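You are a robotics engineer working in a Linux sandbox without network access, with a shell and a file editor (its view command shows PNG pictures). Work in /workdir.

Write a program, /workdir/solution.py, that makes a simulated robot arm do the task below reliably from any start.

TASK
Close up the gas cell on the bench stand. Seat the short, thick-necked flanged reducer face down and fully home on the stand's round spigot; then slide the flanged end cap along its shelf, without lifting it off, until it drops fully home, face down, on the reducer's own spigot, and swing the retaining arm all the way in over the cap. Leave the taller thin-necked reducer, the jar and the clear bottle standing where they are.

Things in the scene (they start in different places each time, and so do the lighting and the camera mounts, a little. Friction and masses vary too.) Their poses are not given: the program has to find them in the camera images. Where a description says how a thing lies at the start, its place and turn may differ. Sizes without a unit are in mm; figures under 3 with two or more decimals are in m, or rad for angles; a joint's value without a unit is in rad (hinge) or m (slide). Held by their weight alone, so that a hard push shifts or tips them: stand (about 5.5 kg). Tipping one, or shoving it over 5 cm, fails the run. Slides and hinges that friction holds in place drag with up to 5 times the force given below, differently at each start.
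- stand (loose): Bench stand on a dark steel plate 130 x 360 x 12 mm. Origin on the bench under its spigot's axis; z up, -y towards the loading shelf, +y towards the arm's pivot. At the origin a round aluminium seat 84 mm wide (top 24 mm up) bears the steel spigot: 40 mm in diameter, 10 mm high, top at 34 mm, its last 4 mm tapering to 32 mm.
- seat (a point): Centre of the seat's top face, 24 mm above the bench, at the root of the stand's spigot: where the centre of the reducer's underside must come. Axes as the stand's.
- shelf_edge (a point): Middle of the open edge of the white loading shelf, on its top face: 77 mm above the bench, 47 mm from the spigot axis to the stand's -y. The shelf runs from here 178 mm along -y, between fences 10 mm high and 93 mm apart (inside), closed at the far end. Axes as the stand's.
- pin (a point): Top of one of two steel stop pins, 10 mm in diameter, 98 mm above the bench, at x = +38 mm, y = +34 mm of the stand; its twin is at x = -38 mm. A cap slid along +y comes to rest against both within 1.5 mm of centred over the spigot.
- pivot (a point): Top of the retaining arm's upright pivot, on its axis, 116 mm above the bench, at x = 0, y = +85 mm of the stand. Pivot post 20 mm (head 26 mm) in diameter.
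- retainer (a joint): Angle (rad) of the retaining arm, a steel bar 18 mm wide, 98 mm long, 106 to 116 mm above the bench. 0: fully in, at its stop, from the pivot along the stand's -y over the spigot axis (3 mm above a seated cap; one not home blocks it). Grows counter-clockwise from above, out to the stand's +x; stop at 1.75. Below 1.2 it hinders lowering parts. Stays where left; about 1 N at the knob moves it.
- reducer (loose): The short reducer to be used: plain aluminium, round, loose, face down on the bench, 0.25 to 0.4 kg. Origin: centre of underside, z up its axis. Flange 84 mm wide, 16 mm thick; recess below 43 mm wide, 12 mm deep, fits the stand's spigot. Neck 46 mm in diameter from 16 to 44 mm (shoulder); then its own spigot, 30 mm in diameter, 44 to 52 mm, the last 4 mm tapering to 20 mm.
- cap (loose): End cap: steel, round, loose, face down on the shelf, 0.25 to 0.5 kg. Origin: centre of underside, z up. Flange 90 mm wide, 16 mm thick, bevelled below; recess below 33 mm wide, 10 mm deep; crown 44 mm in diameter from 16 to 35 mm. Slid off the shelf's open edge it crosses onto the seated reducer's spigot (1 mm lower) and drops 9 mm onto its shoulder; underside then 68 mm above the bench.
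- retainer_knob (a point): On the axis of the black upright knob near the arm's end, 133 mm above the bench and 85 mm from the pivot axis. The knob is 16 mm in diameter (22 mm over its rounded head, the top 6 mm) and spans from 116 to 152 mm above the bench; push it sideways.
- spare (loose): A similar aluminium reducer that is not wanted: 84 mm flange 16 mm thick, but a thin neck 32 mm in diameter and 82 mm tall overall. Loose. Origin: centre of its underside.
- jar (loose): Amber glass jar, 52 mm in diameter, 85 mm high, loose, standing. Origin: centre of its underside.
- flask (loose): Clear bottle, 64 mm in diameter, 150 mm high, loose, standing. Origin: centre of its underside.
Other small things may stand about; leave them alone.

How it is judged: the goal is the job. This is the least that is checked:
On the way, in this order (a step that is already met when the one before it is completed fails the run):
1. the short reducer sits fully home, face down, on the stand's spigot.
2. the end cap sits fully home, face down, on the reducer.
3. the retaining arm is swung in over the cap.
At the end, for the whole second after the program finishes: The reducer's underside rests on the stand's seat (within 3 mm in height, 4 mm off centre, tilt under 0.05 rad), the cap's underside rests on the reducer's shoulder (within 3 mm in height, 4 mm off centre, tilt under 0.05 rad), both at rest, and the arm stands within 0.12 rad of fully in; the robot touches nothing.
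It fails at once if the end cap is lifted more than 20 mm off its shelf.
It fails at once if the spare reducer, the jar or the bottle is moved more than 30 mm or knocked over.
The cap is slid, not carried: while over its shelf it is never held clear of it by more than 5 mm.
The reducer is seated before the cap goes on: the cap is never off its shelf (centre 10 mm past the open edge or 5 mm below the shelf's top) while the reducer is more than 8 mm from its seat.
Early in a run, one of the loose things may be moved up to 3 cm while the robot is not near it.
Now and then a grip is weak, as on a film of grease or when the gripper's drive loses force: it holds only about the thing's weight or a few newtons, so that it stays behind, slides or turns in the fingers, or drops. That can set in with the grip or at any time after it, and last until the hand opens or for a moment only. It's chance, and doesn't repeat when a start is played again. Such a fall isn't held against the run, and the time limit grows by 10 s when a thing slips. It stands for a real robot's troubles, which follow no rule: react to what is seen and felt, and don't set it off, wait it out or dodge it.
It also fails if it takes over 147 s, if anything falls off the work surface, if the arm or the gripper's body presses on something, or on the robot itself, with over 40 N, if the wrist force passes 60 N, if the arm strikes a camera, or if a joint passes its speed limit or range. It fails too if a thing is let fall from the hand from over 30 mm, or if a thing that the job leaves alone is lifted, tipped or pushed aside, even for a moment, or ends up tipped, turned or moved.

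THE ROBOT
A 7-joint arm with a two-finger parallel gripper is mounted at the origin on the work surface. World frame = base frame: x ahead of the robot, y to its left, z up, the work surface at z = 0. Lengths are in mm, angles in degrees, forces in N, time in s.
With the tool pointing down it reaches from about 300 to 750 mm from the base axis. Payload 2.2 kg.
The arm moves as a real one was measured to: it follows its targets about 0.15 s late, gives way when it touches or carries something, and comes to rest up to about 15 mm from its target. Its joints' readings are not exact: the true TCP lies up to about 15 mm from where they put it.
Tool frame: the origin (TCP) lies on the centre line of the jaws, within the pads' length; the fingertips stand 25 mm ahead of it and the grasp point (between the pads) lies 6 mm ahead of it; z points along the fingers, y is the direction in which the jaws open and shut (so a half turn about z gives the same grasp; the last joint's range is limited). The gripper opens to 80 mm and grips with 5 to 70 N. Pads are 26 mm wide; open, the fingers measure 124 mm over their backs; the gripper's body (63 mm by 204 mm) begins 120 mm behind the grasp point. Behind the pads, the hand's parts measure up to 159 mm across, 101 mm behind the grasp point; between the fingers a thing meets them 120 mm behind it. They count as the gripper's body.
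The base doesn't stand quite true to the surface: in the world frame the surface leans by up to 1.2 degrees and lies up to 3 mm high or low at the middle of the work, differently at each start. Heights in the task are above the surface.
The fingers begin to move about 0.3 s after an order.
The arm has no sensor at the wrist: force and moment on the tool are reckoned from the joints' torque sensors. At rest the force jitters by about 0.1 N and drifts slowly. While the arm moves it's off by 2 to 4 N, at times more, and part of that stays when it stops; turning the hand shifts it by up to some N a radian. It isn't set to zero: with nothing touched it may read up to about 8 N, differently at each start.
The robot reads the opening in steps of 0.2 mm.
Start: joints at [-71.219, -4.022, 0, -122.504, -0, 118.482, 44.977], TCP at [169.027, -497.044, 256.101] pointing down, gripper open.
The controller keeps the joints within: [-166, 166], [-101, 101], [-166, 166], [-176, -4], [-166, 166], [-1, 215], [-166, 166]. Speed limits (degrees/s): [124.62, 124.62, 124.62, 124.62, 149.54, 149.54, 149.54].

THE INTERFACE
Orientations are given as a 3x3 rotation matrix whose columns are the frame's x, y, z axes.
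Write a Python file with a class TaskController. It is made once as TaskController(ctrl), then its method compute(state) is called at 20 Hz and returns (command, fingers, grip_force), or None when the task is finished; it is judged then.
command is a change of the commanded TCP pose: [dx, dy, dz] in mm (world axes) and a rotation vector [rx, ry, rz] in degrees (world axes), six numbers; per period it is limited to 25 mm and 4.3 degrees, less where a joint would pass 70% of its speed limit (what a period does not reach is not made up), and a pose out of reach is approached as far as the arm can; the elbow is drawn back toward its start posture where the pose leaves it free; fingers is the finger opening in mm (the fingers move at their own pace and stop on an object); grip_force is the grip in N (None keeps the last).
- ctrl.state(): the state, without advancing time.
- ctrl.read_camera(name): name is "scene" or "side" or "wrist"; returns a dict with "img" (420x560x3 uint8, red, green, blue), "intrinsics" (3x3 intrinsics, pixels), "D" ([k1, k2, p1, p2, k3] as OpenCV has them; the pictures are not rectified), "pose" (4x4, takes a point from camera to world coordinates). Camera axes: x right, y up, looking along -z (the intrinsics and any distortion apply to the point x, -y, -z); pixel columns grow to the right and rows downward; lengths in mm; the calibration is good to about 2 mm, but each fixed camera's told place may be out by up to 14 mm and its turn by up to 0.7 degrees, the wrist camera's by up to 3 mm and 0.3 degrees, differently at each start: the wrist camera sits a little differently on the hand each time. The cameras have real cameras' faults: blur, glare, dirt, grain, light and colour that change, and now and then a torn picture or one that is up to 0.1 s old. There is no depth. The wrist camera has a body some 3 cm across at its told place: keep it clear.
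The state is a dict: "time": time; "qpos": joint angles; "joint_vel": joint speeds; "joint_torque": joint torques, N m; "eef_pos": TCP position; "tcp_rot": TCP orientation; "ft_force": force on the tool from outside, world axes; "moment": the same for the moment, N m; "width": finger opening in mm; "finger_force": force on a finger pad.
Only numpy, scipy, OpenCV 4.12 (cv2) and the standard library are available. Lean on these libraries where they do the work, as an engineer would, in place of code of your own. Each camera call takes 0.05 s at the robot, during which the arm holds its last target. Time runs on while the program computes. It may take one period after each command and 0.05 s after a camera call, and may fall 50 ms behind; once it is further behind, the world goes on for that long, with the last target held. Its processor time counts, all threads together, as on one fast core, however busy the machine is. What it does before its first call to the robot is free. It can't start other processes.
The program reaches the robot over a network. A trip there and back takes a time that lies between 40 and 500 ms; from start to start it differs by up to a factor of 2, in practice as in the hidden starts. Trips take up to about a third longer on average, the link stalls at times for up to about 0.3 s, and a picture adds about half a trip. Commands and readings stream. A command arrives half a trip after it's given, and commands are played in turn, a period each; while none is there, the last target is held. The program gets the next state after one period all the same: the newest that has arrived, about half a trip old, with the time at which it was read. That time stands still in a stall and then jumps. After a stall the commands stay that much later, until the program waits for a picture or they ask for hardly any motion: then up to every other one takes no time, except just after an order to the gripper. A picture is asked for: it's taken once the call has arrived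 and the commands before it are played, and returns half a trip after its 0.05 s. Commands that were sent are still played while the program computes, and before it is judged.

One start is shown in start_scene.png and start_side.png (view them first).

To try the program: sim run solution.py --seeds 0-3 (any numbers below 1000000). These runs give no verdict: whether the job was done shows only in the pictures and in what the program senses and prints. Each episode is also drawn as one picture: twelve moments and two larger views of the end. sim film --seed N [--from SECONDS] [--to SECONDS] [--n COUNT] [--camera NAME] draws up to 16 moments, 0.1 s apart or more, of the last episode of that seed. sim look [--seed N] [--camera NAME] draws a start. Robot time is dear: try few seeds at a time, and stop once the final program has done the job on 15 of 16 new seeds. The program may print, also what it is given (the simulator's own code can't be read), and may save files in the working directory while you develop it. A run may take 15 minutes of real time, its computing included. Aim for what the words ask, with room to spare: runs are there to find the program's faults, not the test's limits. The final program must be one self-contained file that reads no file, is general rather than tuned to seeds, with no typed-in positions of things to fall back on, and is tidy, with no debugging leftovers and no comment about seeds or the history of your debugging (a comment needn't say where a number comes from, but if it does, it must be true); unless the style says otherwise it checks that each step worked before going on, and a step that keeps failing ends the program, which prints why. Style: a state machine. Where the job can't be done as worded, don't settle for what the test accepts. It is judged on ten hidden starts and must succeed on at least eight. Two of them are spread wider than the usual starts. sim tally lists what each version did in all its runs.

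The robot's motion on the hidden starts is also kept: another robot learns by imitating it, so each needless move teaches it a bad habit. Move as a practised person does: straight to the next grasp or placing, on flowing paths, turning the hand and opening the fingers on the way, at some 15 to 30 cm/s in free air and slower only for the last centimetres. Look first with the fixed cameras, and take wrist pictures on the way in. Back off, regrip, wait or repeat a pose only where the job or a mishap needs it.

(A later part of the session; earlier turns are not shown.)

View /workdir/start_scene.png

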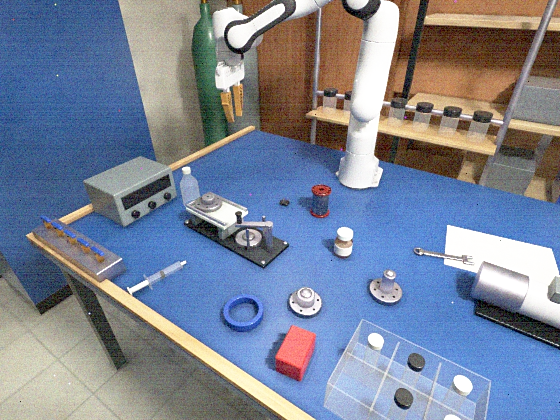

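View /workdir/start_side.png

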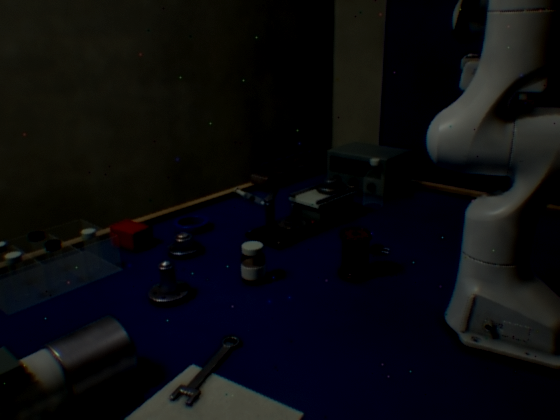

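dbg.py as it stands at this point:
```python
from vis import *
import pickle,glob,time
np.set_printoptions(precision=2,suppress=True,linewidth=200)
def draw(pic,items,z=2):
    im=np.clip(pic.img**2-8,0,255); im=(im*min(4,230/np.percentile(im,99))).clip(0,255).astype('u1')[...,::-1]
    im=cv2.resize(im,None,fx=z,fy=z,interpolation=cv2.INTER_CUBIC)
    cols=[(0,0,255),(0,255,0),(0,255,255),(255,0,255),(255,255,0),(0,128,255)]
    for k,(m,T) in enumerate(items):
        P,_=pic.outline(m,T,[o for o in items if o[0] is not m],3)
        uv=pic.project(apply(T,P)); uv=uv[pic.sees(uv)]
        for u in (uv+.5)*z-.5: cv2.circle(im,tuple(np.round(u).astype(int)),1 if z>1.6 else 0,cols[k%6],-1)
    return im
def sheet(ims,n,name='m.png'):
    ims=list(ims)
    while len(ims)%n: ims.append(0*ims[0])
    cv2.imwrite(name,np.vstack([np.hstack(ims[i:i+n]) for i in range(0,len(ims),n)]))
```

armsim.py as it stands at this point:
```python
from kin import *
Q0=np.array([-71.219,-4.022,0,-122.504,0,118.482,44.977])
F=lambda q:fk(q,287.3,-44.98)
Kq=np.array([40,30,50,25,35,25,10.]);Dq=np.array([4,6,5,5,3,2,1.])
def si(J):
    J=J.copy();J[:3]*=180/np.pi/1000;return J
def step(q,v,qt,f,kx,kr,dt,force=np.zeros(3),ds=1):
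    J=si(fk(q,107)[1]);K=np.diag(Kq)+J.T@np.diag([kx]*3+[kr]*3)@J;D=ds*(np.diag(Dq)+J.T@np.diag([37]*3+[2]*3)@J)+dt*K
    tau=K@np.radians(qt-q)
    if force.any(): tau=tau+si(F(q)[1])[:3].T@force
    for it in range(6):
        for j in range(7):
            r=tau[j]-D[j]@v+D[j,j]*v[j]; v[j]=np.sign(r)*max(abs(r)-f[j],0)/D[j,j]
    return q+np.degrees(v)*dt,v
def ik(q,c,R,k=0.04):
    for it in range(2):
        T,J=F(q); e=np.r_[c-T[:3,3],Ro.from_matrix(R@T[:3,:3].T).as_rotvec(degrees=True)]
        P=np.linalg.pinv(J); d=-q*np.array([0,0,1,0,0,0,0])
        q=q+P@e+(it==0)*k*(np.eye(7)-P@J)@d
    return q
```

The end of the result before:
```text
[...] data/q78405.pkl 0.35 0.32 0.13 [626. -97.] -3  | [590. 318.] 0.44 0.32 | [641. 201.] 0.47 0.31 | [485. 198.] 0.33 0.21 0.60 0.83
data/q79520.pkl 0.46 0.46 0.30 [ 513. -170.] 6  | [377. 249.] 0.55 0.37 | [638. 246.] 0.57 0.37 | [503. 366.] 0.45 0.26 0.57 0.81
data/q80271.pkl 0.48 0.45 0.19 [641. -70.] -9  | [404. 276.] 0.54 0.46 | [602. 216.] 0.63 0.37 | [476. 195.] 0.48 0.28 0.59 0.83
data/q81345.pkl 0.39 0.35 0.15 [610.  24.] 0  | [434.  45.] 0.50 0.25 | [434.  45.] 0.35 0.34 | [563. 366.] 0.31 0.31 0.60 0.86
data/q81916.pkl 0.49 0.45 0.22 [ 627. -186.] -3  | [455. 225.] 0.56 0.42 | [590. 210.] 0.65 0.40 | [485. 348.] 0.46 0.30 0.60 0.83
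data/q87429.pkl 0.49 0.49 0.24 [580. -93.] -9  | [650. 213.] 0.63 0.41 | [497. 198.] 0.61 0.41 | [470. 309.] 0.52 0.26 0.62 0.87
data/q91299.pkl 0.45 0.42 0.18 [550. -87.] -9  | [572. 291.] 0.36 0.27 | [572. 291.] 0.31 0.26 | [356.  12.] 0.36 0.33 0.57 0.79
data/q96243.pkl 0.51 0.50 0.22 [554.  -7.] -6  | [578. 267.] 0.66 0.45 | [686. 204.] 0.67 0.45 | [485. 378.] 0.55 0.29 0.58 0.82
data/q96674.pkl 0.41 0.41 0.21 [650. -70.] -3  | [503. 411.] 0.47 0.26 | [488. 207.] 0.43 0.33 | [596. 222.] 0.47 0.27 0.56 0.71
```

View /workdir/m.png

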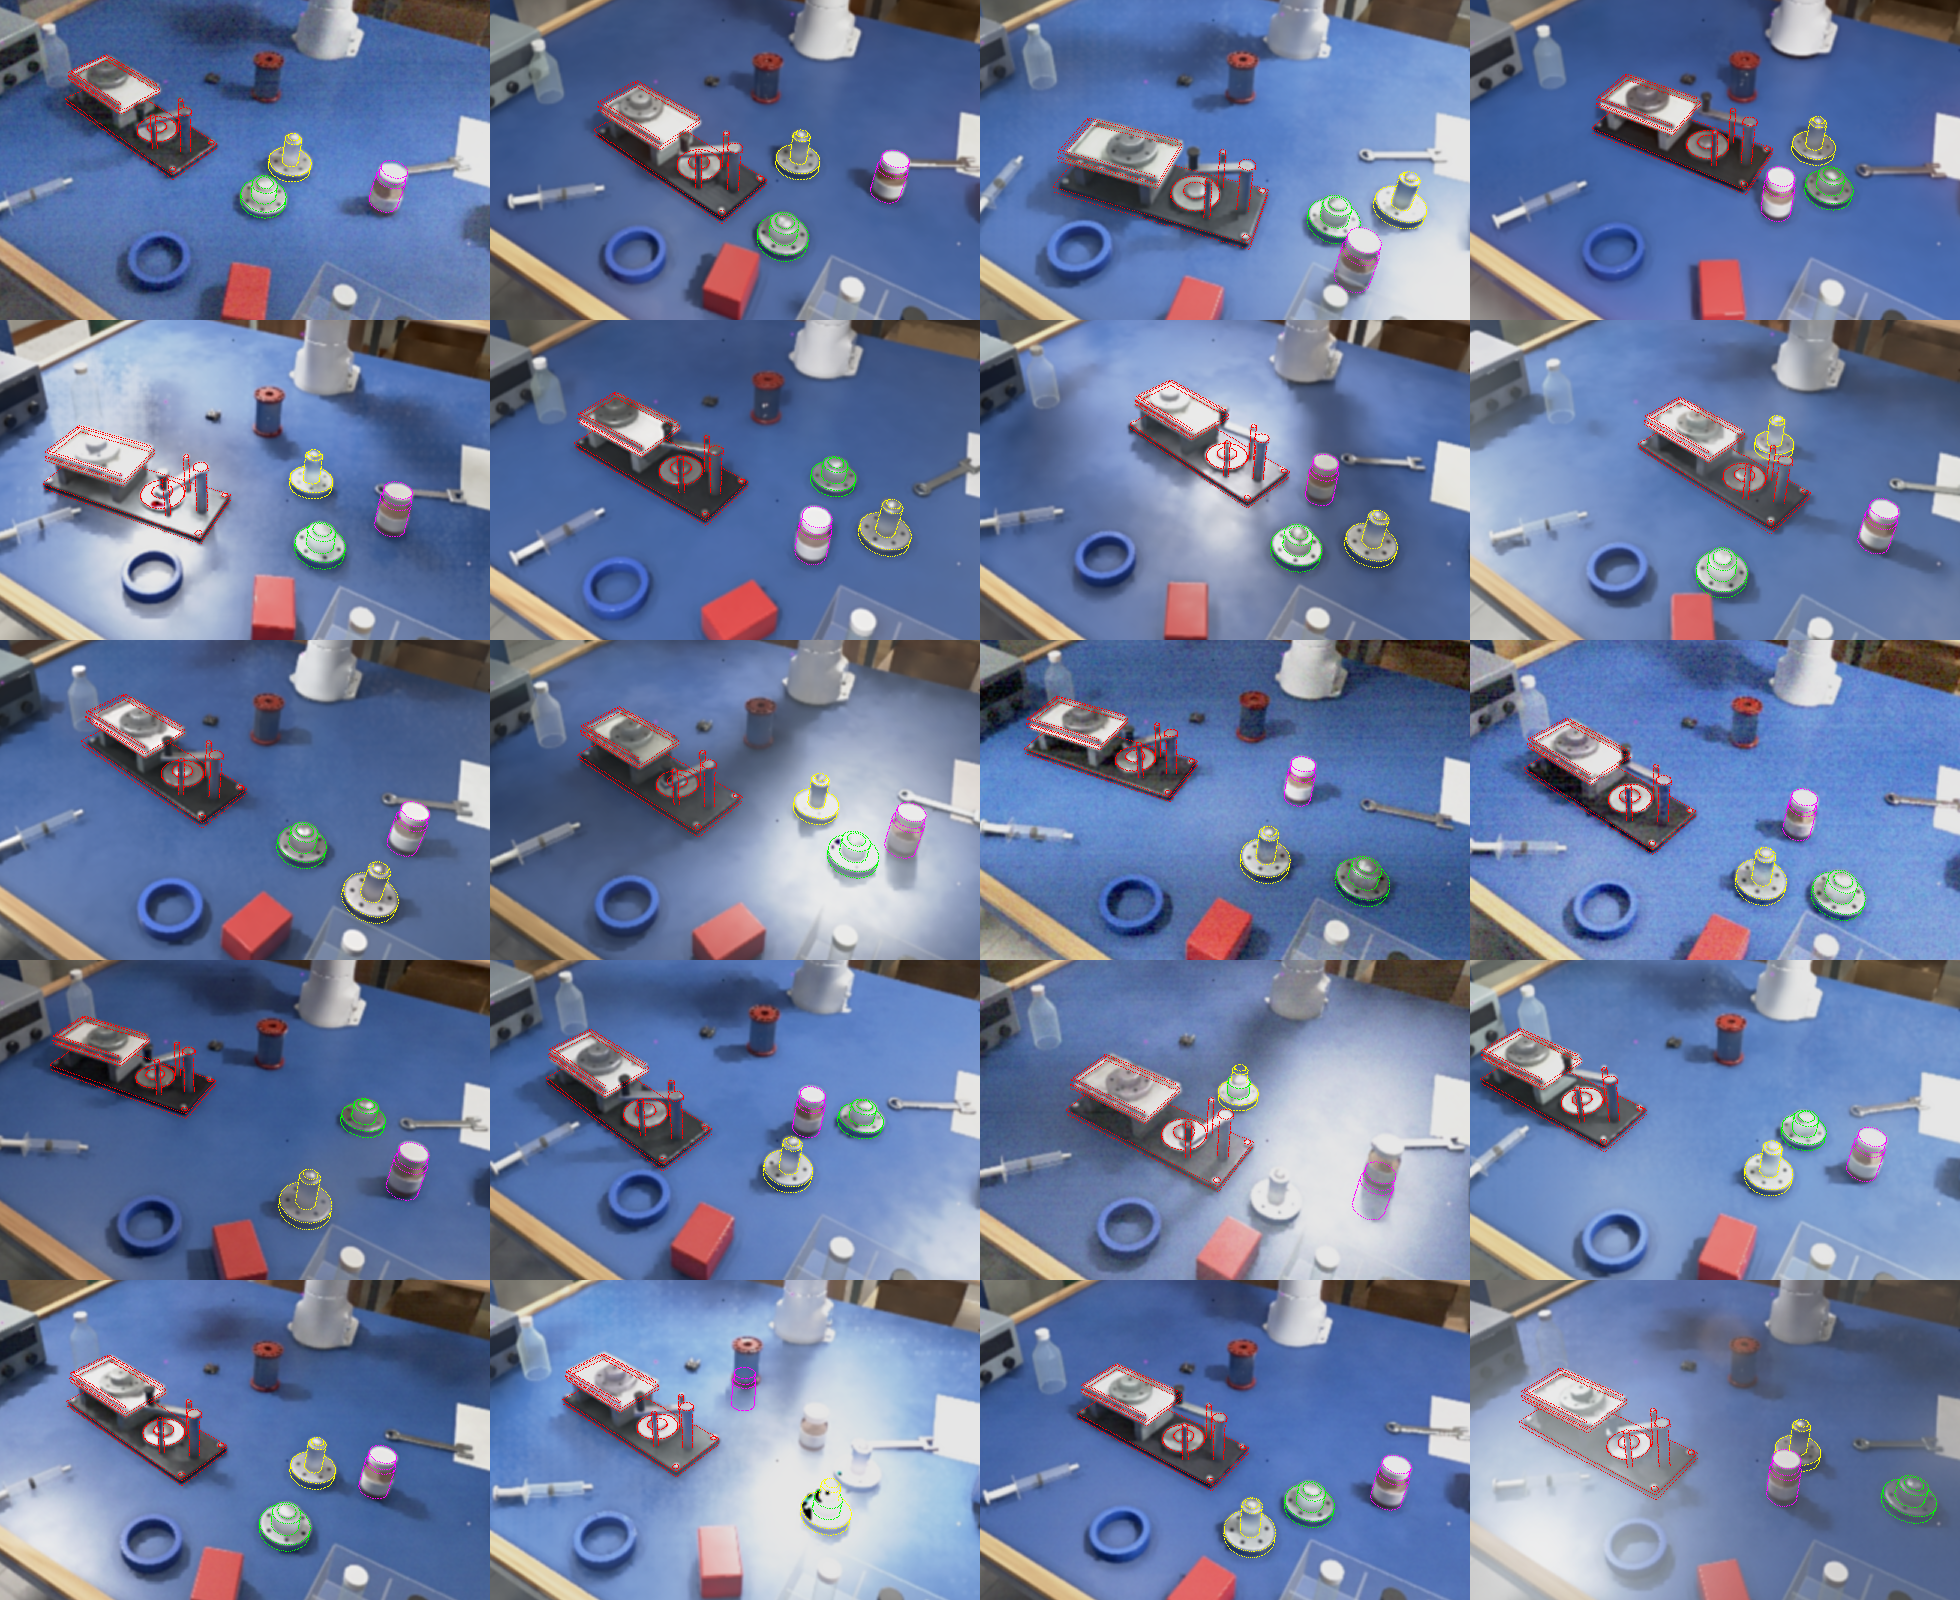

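```bash
cd /workdir; cat > t2.py <<'E'
from dbg import *
ims=[]
for k,i in ((0,3),(1,3),(2,3),(3,2),(2,5),(1,5)):
    d=pickle.load(open(f'data/p{k}.pkl','rb'))[0][i]
    pic=Picture(d); st=d['state']
    T=np.eye(4);T[:3,:3]=st['tcp_rot'];T[:3,3]=st['eef_pos']
    im=cv2.undistort(d['img'],d['intrinsics'],np.array(d['D']))[...,::-1][210:]
    z=3;im=cv2.resize(im,None,fx=z,fy=z,interpolation=cv2.INTER_CUBIC)
    w=st['width']/2
    for s in (-1,1):
        for a,b in (((9,w,25),(-9,w,25)),((9,w,25),(13,w,-75)),((-9,w,25),(-13,w,-75)),((9,w+1,25),(13,w+34,-75))):
            P=segment(a,b,2)[:,:3]*[1,s,1]
            for u in (pic.project(apply(T,P))-[0,210]+.5)*z-.5: cv2.circle(im,tuple(np.round(u).astype(int)),1,(0,255,0),-1)
    ims.append(im)
sheet([ims[1],ims[2],ims[5]],1)
E
python3 t2.py
```

View /workdir/m.png

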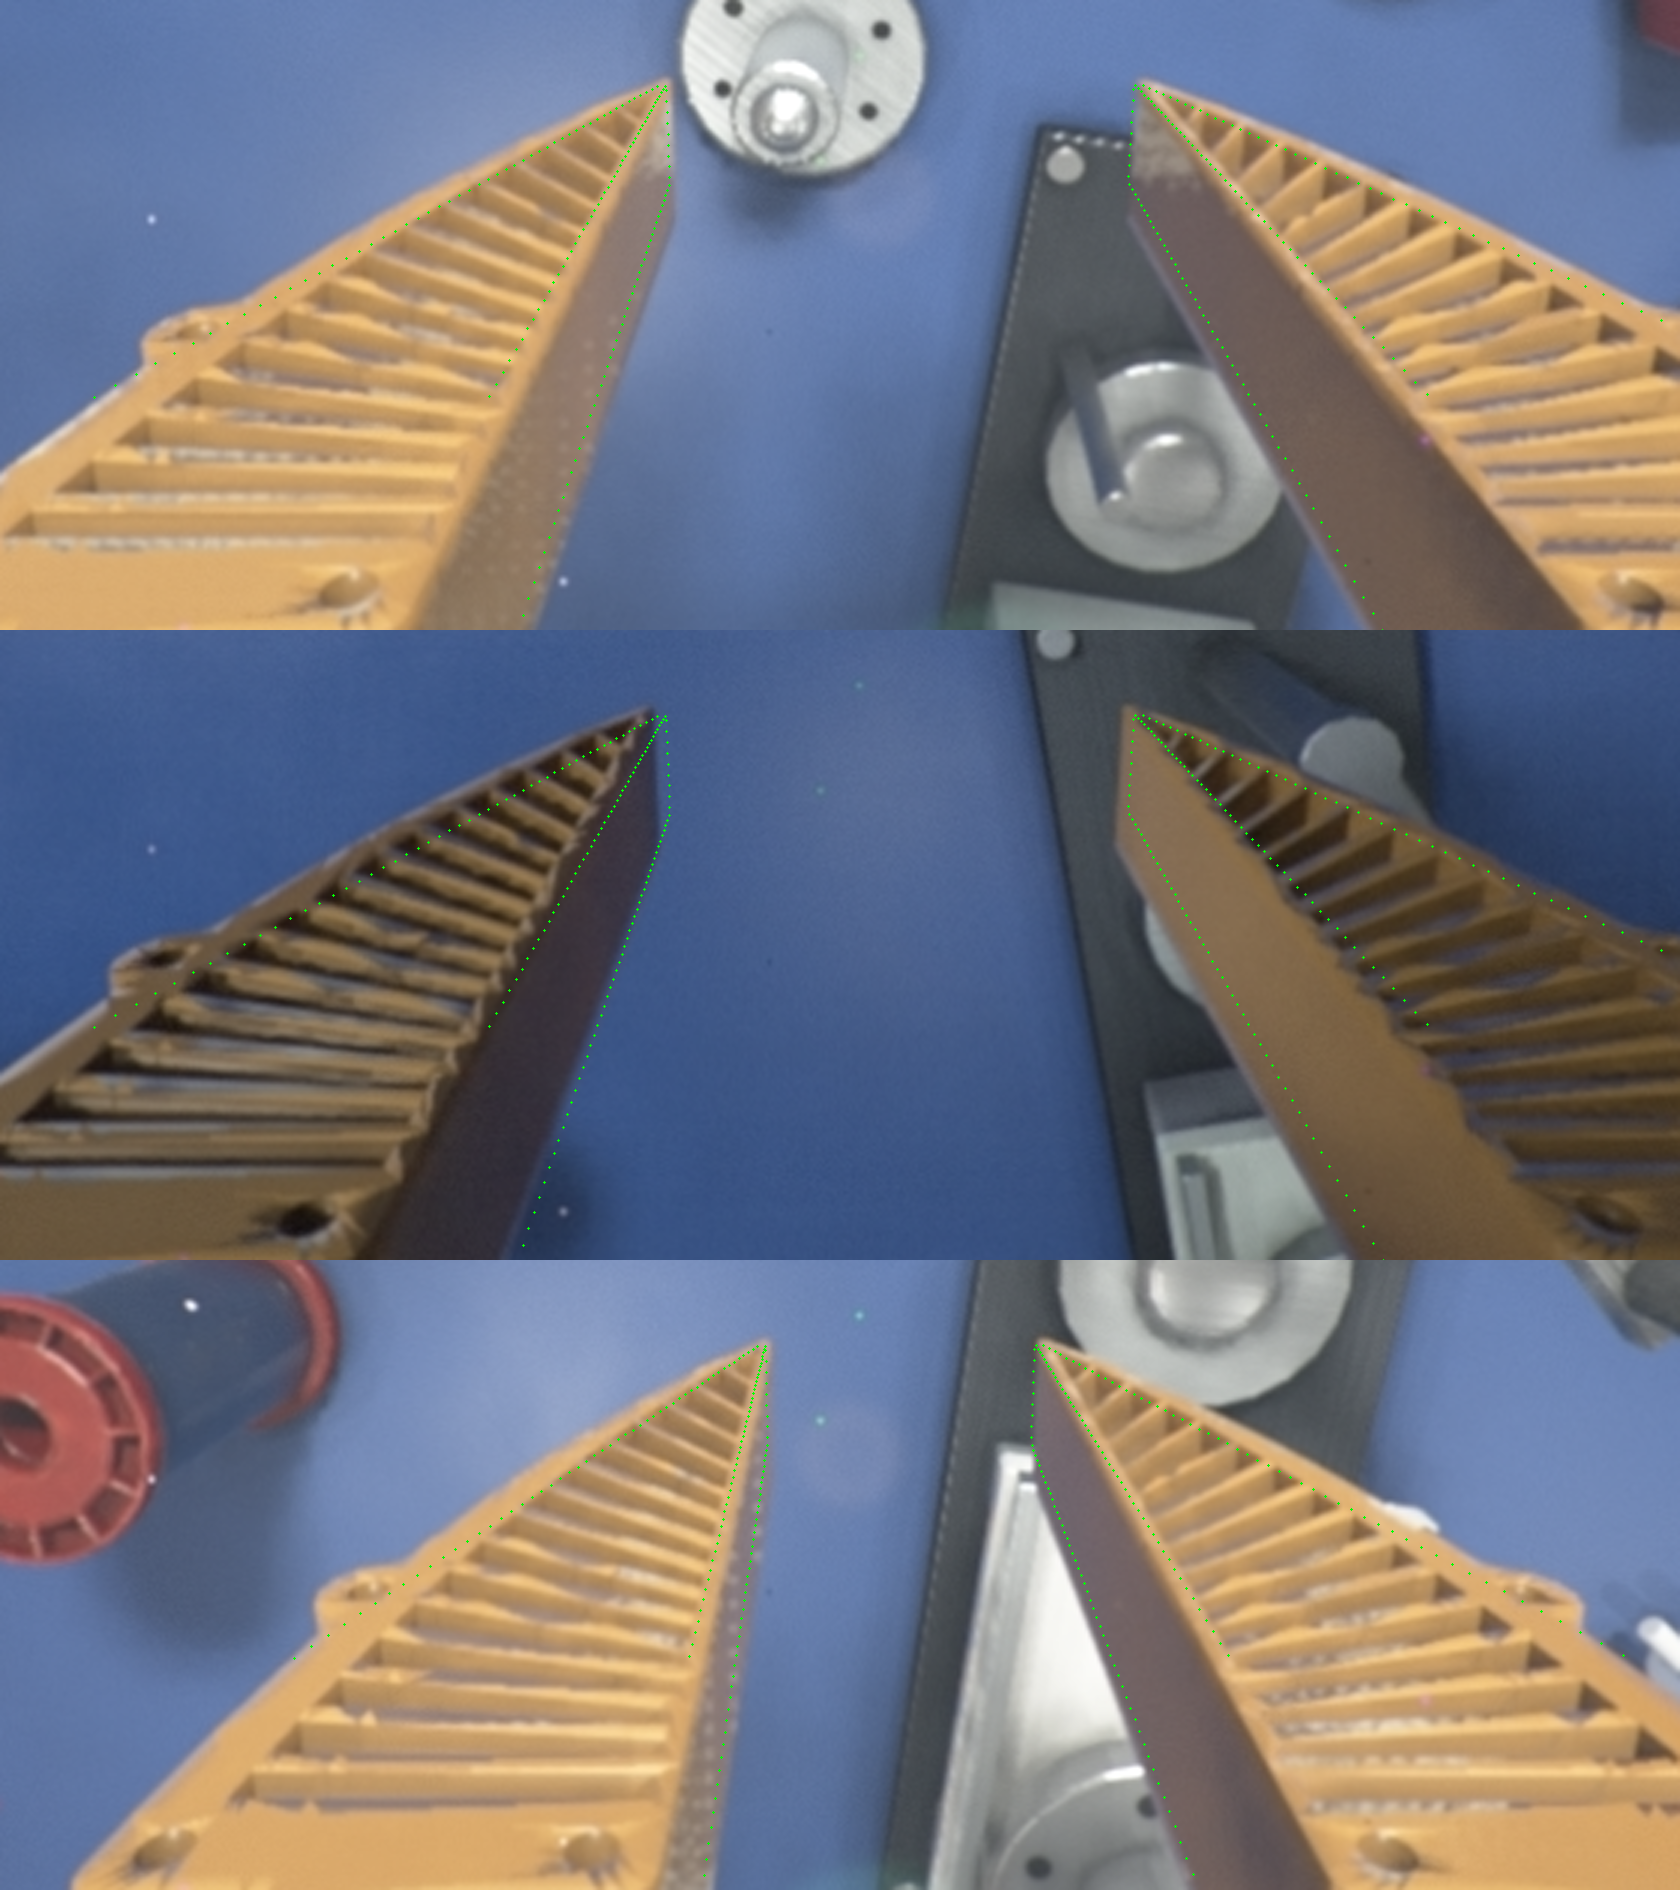

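```bash
cd /workdir; cat > t2.py <<'E'
from dbg import *
D=[]
for k in range(4):
  for i in (2,3,4,5):
    d=pickle.load(open(f'data/p{k}.pkl','rb'))[0][i]
    pic=Picture(d); st=d['state']
    T=np.eye(4);T[:3,:3]=st['tcp_rot'];T[:3,3]=st['eef_pos']
    D.append((k,pic,T,st['width']/2))
def model(x,w):
    a,b,t0,t1,g=x[:5];w=w+g;out=[]
    for s in (-1,1):
        for p,q,n in (((a-1,w,25),(1-a,w,25),14),((-a,w,25),(-(a+b)/2,w,-25),20),((a,w+t0,25),((a+b)/2,w+(t0+t1)/2,-25),20)):
            p,q=np.array(p)*[1,s,1],np.array(q)*[1,s,1]
            out.append(np.c_[np.linspace(p,q,n+2)[1:-1],np.tile((q-p)/np.linalg.norm(q-p),(n,1))])
    return np.vstack(out)
x=np.r_[12.5,13,1.5,36,0,np.tile([-1.5,0,0],4)]
for reach in (8,6,4,3,2,2):
    obs=[]
    for k,pic,T,w in D:
        m=model(x,w);P=apply(T,m[:,:3]+x[5+3*k:8+3*k]);uv=pic.project(P);n=pic.normals(P,m[:,3:]@T[:3,:3].T)
        o,wt=pic.nearest_edges(uv,n,reach);obs.append((uv+o[:,None]*n,n,wt))
    def res(x):
        return np.concatenate([((pic.project(apply(T,model(x,w)[:,:3]+x[5+3*k:8+3*k]))-u)*n).sum(1)*wt for (k,pic,T,w),(u,n,wt) in zip(D,obs)]+[x[5:]*.3,[(x[1]-x[0])*3]])
    r=least_squares(res,x,loss='cauchy',f_scale=reach/4);x=r.x
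    print(x,np.median(abs(r.fun)))
E
python3 t2.py
```

```text
[13.5  13.41 -0.59 39.66 -0.04 -1.84  0.83 -1.31 -2.33  0.5   0.12 -1.36 -1.96 -0.51 -0.51  0.3  -1.2 ] 0.43847932087795005
[13.16 13.04  0.36 40.69 -0.15 -1.91  0.83 -1.78 -2.56  0.52 -0.45 -1.49 -2.08 -0.98 -0.48  0.3  -1.65] 0.35594854988630903
[12.49 12.4   2.6  42.24 -0.24 -2.39  0.8  -2.11 -3.06  0.49 -0.97 -1.99 -2.13 -1.44 -0.85  0.29 -2.05] 0.3085234066065895
[12.22 12.16  3.2  43.42 -0.26 -2.57  0.79 -2.27 -3.28  0.5  -1.01 -2.22 -2.15 -1.58 -1.    0.29 -2.16] 0.2831600513943932
[12.11 12.08  3.31 43.85 -0.29 -2.59  0.78 -2.23 -3.29  0.5  -1.07 -2.3  -2.15 -1.73 -1.03  0.27 -2.27] 0.25349443372393776
[12.09 12.07  3.35 43.95 -0.28 -2.63  0.78 -2.22 -3.33  0.51 -0.99 -2.34 -2.15 -1.68 -1.07  0.28 -2.18] 0.26337480048290224
```

```bash
cd /workdir; cat > mot.py <<'E'


# ---------------------------------------------------------------- motion

PERIOD = 0.05
LINKS = [(0, 333, 0), (0, 0, -90), (0, 316, 90), (82.5, 0, 90), (-82.5, 384, -90), (0, 0, 90), (88, 0, 90)]
FLANGE, TOOL = 107.0, 287.3             # from the last joint, along its axis
# Compliance and friction of the arm, fitted to recordings of its motion (SI units).
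JOINT_STIFFNESS = np.diag([40.0, 30, 50, 25, 35, 25, 10])
FLANGE_STIFFNESS = np.diag([800.0, 800, 800, 15, 15, 15])
JOINT_FRICTION = np.array([0.7, 1.4, 0.65, 0.7, 0.82, 0.85, 0.37])
DOWN = np.diag([1.0, -1.0, -1.0])


def kinematics(q):
    """TCP pose (mm) and the Jacobians (m, rad) of the TCP and of the flange."""
    pose, axes, origins = np.eye(4), [], []
    for (a, d, twist), angle in zip(LINKS, q):
        ct, st, c, s = np.cos(np.radians(twist)), np.sin(np.radians(twist)), np.cos(angle), np.sin(angle)
        pose = pose @ [[c, -s, 0, a], [s * ct, c * ct, -st, -st * d], [s * st, c * st, ct, ct * d], [0, 0, 0, 1]]
        axes.append(pose[:3, 2])
        origins.append(pose[:3, 3])
    jacobians = [np.hstack([np.cross(axes, apply(pose, (0, 0, length)) - origins) / 1000, axes]).T
                 for length in (TOOL, FLANGE)]
    return pose @ frame((0, 0, TOOL), -45), *jacobians


def to_pose(way):
    """A waypoint is (x, y, z, lean about x, lean about y, yaw) of the downward pointing hand."""
    pose = frame(way[:3], way[5])
    pose[:3, :3] = turn((way[3], way[4], 0)) @ pose[:3, :3] @ DOWN
    return pose


def to_way(pose):
    yaw = (heading(pose) + 135) % 360 - 135
    return np.r_[pose[:3, 3], turn_between(frame(yaw=yaw)[:3, :3] @ DOWN, pose[:3, :3])[:2], yaw]


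def hand_in(base, pos, yaw=90.0):
    """Waypoint for the TCP at pos in the frame base, pointing down base's z, its x at yaw."""
    return to_way(base @ to_pose(np.r_[pos, 0, 0, yaw]))


def within_reach(way):
    """The same waypoint, with the hand leaning outward where the arm is too short otherwise."""
    r = np.hypot(way[0], way[1])
    short = np.hypot(r - 88, way[2] + TOOL - 333) - 702
    lean = np.degrees(max(short, 0) / (TOOL - 20))
    return way + np.r_[0, 0, 0, lean * way[1] / r, -lean * way[0] / r, 0]


def flowing_path(start, legs, blend):
    """One waypoint per period along legs of (waypoint, speed), corners rounded over blend seconds."""
    ways, times = [start], [0.0]
    for way, speed in legs:
        change = way - ways[-1]
        times.append(times[-1] + max(np.linalg.norm(change[:3]) / speed, np.linalg.norm(change[3:]) / 70, 1e-3))
        ways.append(way)
    window = np.hanning(round(blend / PERIOD) + 2)[1:-1]
    t = np.arange(2 - len(window), np.ceil(times[-1] / PERIOD) + len(window)) * PERIOD
    return np.column_stack([np.convolve(np.interp(t, times, column), window / window.sum(), "valid")
                            for column in np.transpose(ways)])


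class Arm:
    """Turns wanted hand poses into commands, leading the soft arm by its friction and its load."""

    def __init__(self, state):
        self.q = np.radians(state["qpos"])
        self.sense(state)
        self.sent = self.pose.copy()
        self.way = to_way(self.pose)
        self.drag = np.zeros(7)             # share of each joint's friction that is being overcome
        self.trim = np.zeros(3)             # what is left of the tracking error, learnt on slow moves
        self.load = self.lift = 0.0         # weight in the hand, and the part of it made up so far
        self.trail = deque([self.way[:3]] * 24, 24)

    def sense(self, state):
        self.pose = frame(state["eef_pos"])
        self.pose[:3, :3] = state["tcp_rot"]
        self.pos, self.width = self.pose[:3, 3], state["width"]
        self.force = np.array(state["ft_force"])

    def learn_trim(self):
        """Take up the distance from the recent path, which doesn't depend on the link's delay."""
        trail = np.array(self.trail)
        starts, steps = trail[:-1], np.diff(trail, axis=0)
        if np.linalg.norm(steps[:16], axis=1).max() < 75 * PERIOD:
            u = np.clip(((self.pos - starts) * steps).sum(1) / ((steps ** 2).sum(1) + 1e-9), 0, 1)
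            gaps = starts + u[:, None] * steps - self.pos
            self.trim = np.clip(self.trim + 0.04 * gaps[np.linalg.norm(gaps, axis=1).argmin()], -6, 6)

    def command(self, way):
        self.way = way
        self.trail.append(way[:3])
        wanted = to_pose(within_reach(way))
        pose, tip, flange = kinematics(self.q)
        error = np.r_[(wanted[:3, 3] - pose[:3, 3]) / 1000, np.radians(turn_between(pose[:3, :3], wanted[:3, :3]))]
        inverse = np.linalg.pinv(tip)
        elbow = np.eye(7)[2] * -0.04 * self.q[2]
        dq = inverse @ error + elbow - inverse @ (tip @ elbow)
        self.q = self.q + dq
        self.drag += (np.sign(dq) - self.drag) * np.minimum(np.abs(dq) / np.radians(0.1), 0.4)
        self.lift += np.clip(self.load - self.lift, -0.5, 0.5)
        torque = JOINT_FRICTION * self.drag + tip[2] * self.lift
        lead = tip @ np.linalg.solve(JOINT_STIFFNESS + flange.T @ FLANGE_STIFFNESS @ flange, torque)
        target = nudged(wanted, np.r_[1000 * lead[:3] + self.trim, np.degrees(lead[3:])])
        step = np.r_[target[:3, 3] - self.sent[:3, 3], turn_between(self.sent[:3, :3], target[:3, :3])]
        step /= max(1, np.linalg.norm(step[:3]) / 22, np.linalg.norm(step[3:]) / 4.1)
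        self.sent = nudged(self.sent, step)
        return step
E
cat > t3.py <<'E'
from dbg import *
from collections import deque
exec(open('mot.py').read())
import armsim as A
def run(ff,fb):
    global JOINT_FRICTION
    JOINT_FRICTION=np.array([0.7, 1.4, 0.65, 0.7, 0.82, 0.85, 0.37])*ff
    q=A.Q0.copy();qt=q.copy();v=np.zeros(7);T=A.F(q)[0]
    S=lambda q:dict(qpos=q,eef_pos=A.F(q)[0][:3,3],tcp_rot=A.F(q)[0][:3,:3],width=80,ft_force=np.zeros(3))
    arm=Arm(S(q));hist=[S(q)]*9
    W=lambda x,y,z,yaw=90:np.array([x,y,z,0,0,yaw],float)
    for legs in ([(W(560,-50,235),280)],[(W(500,250,190),250)],[(W(510,270,110),180),(W(510,270,75),150),(W(510,270,47),60)],[(W(510,270,210),200),(W(560,-50,210),250),(W(560,-50,160),120)],[(W(562,-47,156),20),(W(562,-47,70),45)],[(W(562,-47,170),150),(W(562,-120,175),150)],[(W(562,-240,165),200),(W(562,-240,124),80)],[(W(562,-80,124),70)]):
        path=flowing_path(arm.way,legs,0.6);path=np.vstack([path]+[path[-1]]*8);es=[]
        for w in path:
            arm.sense(hist[-9])
            if fb: arm.learn_trim()
            c=arm.command(w);T=nudged(T,c);qt=A.ik(qt,T[:3,3],T[:3,:3])
            q,v=A.step(q,v,qt,np.array([.73,1.63,.69,.66,.84,.86,.39]),890,16,.05);hist.append(S(q))
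            P=np.array(arm.trail);P=np.vstack([np.linspace(a,b,10) for a,b in zip(P,P[1:])]);es.append(np.linalg.norm(P-hist[-1]['eef_pos'],axis=1).min())
        print(len(path)/20,'max cross %.1f'%max(es),to_way(A.F(q)[0])-w)
for a in ((0,0),(1,0),(1,1)): print(a);run(*a)
E
python3 t3.py
```

```text
(0, 0)
3.3 max cross 9.6 [-1.74  2.23  1.42  0.46 -0.83 -1.09]
2.2 max cross 8.8 [-6.82 -1.77  2.58  0.31  0.79  0.57]
2.15 max cross 8.0 [-4.51 -1.42  3.39 -0.07  1.1   0.51]
3.5 max cross 10.1 [-4.97 -1.58  3.39 -0.73  1.   -0.52]
3.15 max cross 5.5 [-4.54 -1.19  3.51 -0.52  1.04 -0.11]
2.15 max cross 7.6 [ 1.47 -0.69  0.01 -0.61 -1.08 -0.74]
2.1 max cross 7.7 [-6.76  0.74  2.93 -0.43  1.06 -0.53]
3.25 max cross 6.8 [ 0.13  1.77 -1.71  1.1   1.12  0.47]
(1, 0)
3.3 max cross 3.5 [-0.63  0.28  0.89  0.06 -0.15 -0.13]
2.2 max cross 1.8 [-0.19 -0.14  0.6   0.06 -0.12  0.21]
2.15 max cross 2.7 [-0.69 -0.14  0.18  0.03 -0.01 -0.  ]
3.5 max cross 4.2 [-0.38  0.12  0.07  0.05 -0.02 -0.02]
3.15 max cross 1.2 [-0.49 -0.33  0.13 -0.09 -0.    0.03]
2.15 max cross 3.1 [-0.04  0.25  0.33 -0.12 -0.02 -0.11]
2.1 max cross 2.9 [-0.5  -0.07  0.1  -0.07  0.02 -0.06]
3.25 max cross 1.1 [-0.03 -0.72 -0.28  0.02  0.01  0.01]
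(1, 1)
3.3 max cross 3.5 [-0.64  0.29  0.89  0.06 -0.15 -0.13]
2.2 max cross 1.7 [-0.16 -0.14  0.53  0.06 -0.12  0.21]
2.15 max cross 2.7 [-0.64 -0.14  0.1   0.03 -0.01 -0.  ]
3.5 max cross 4.5 [-0.03  0.14 -0.01  0.05 -0.02 -0.02]
3.15 max cross 0.5 [ 0.44 -0.05  0.05 -0.09 -0.01  0.06]
2.15 max cross 3.8 [ 0.72  0.59  0.25 -0.12 -0.02 -0.1 ]
2.1 max cross 2.7 [ 0.15  0.26 -0.02 -0.07  0.02 -0.06]
3.25 max cross 1.7 [-0.63 -0.39  0.21  0.02  0.01  0.01]
```

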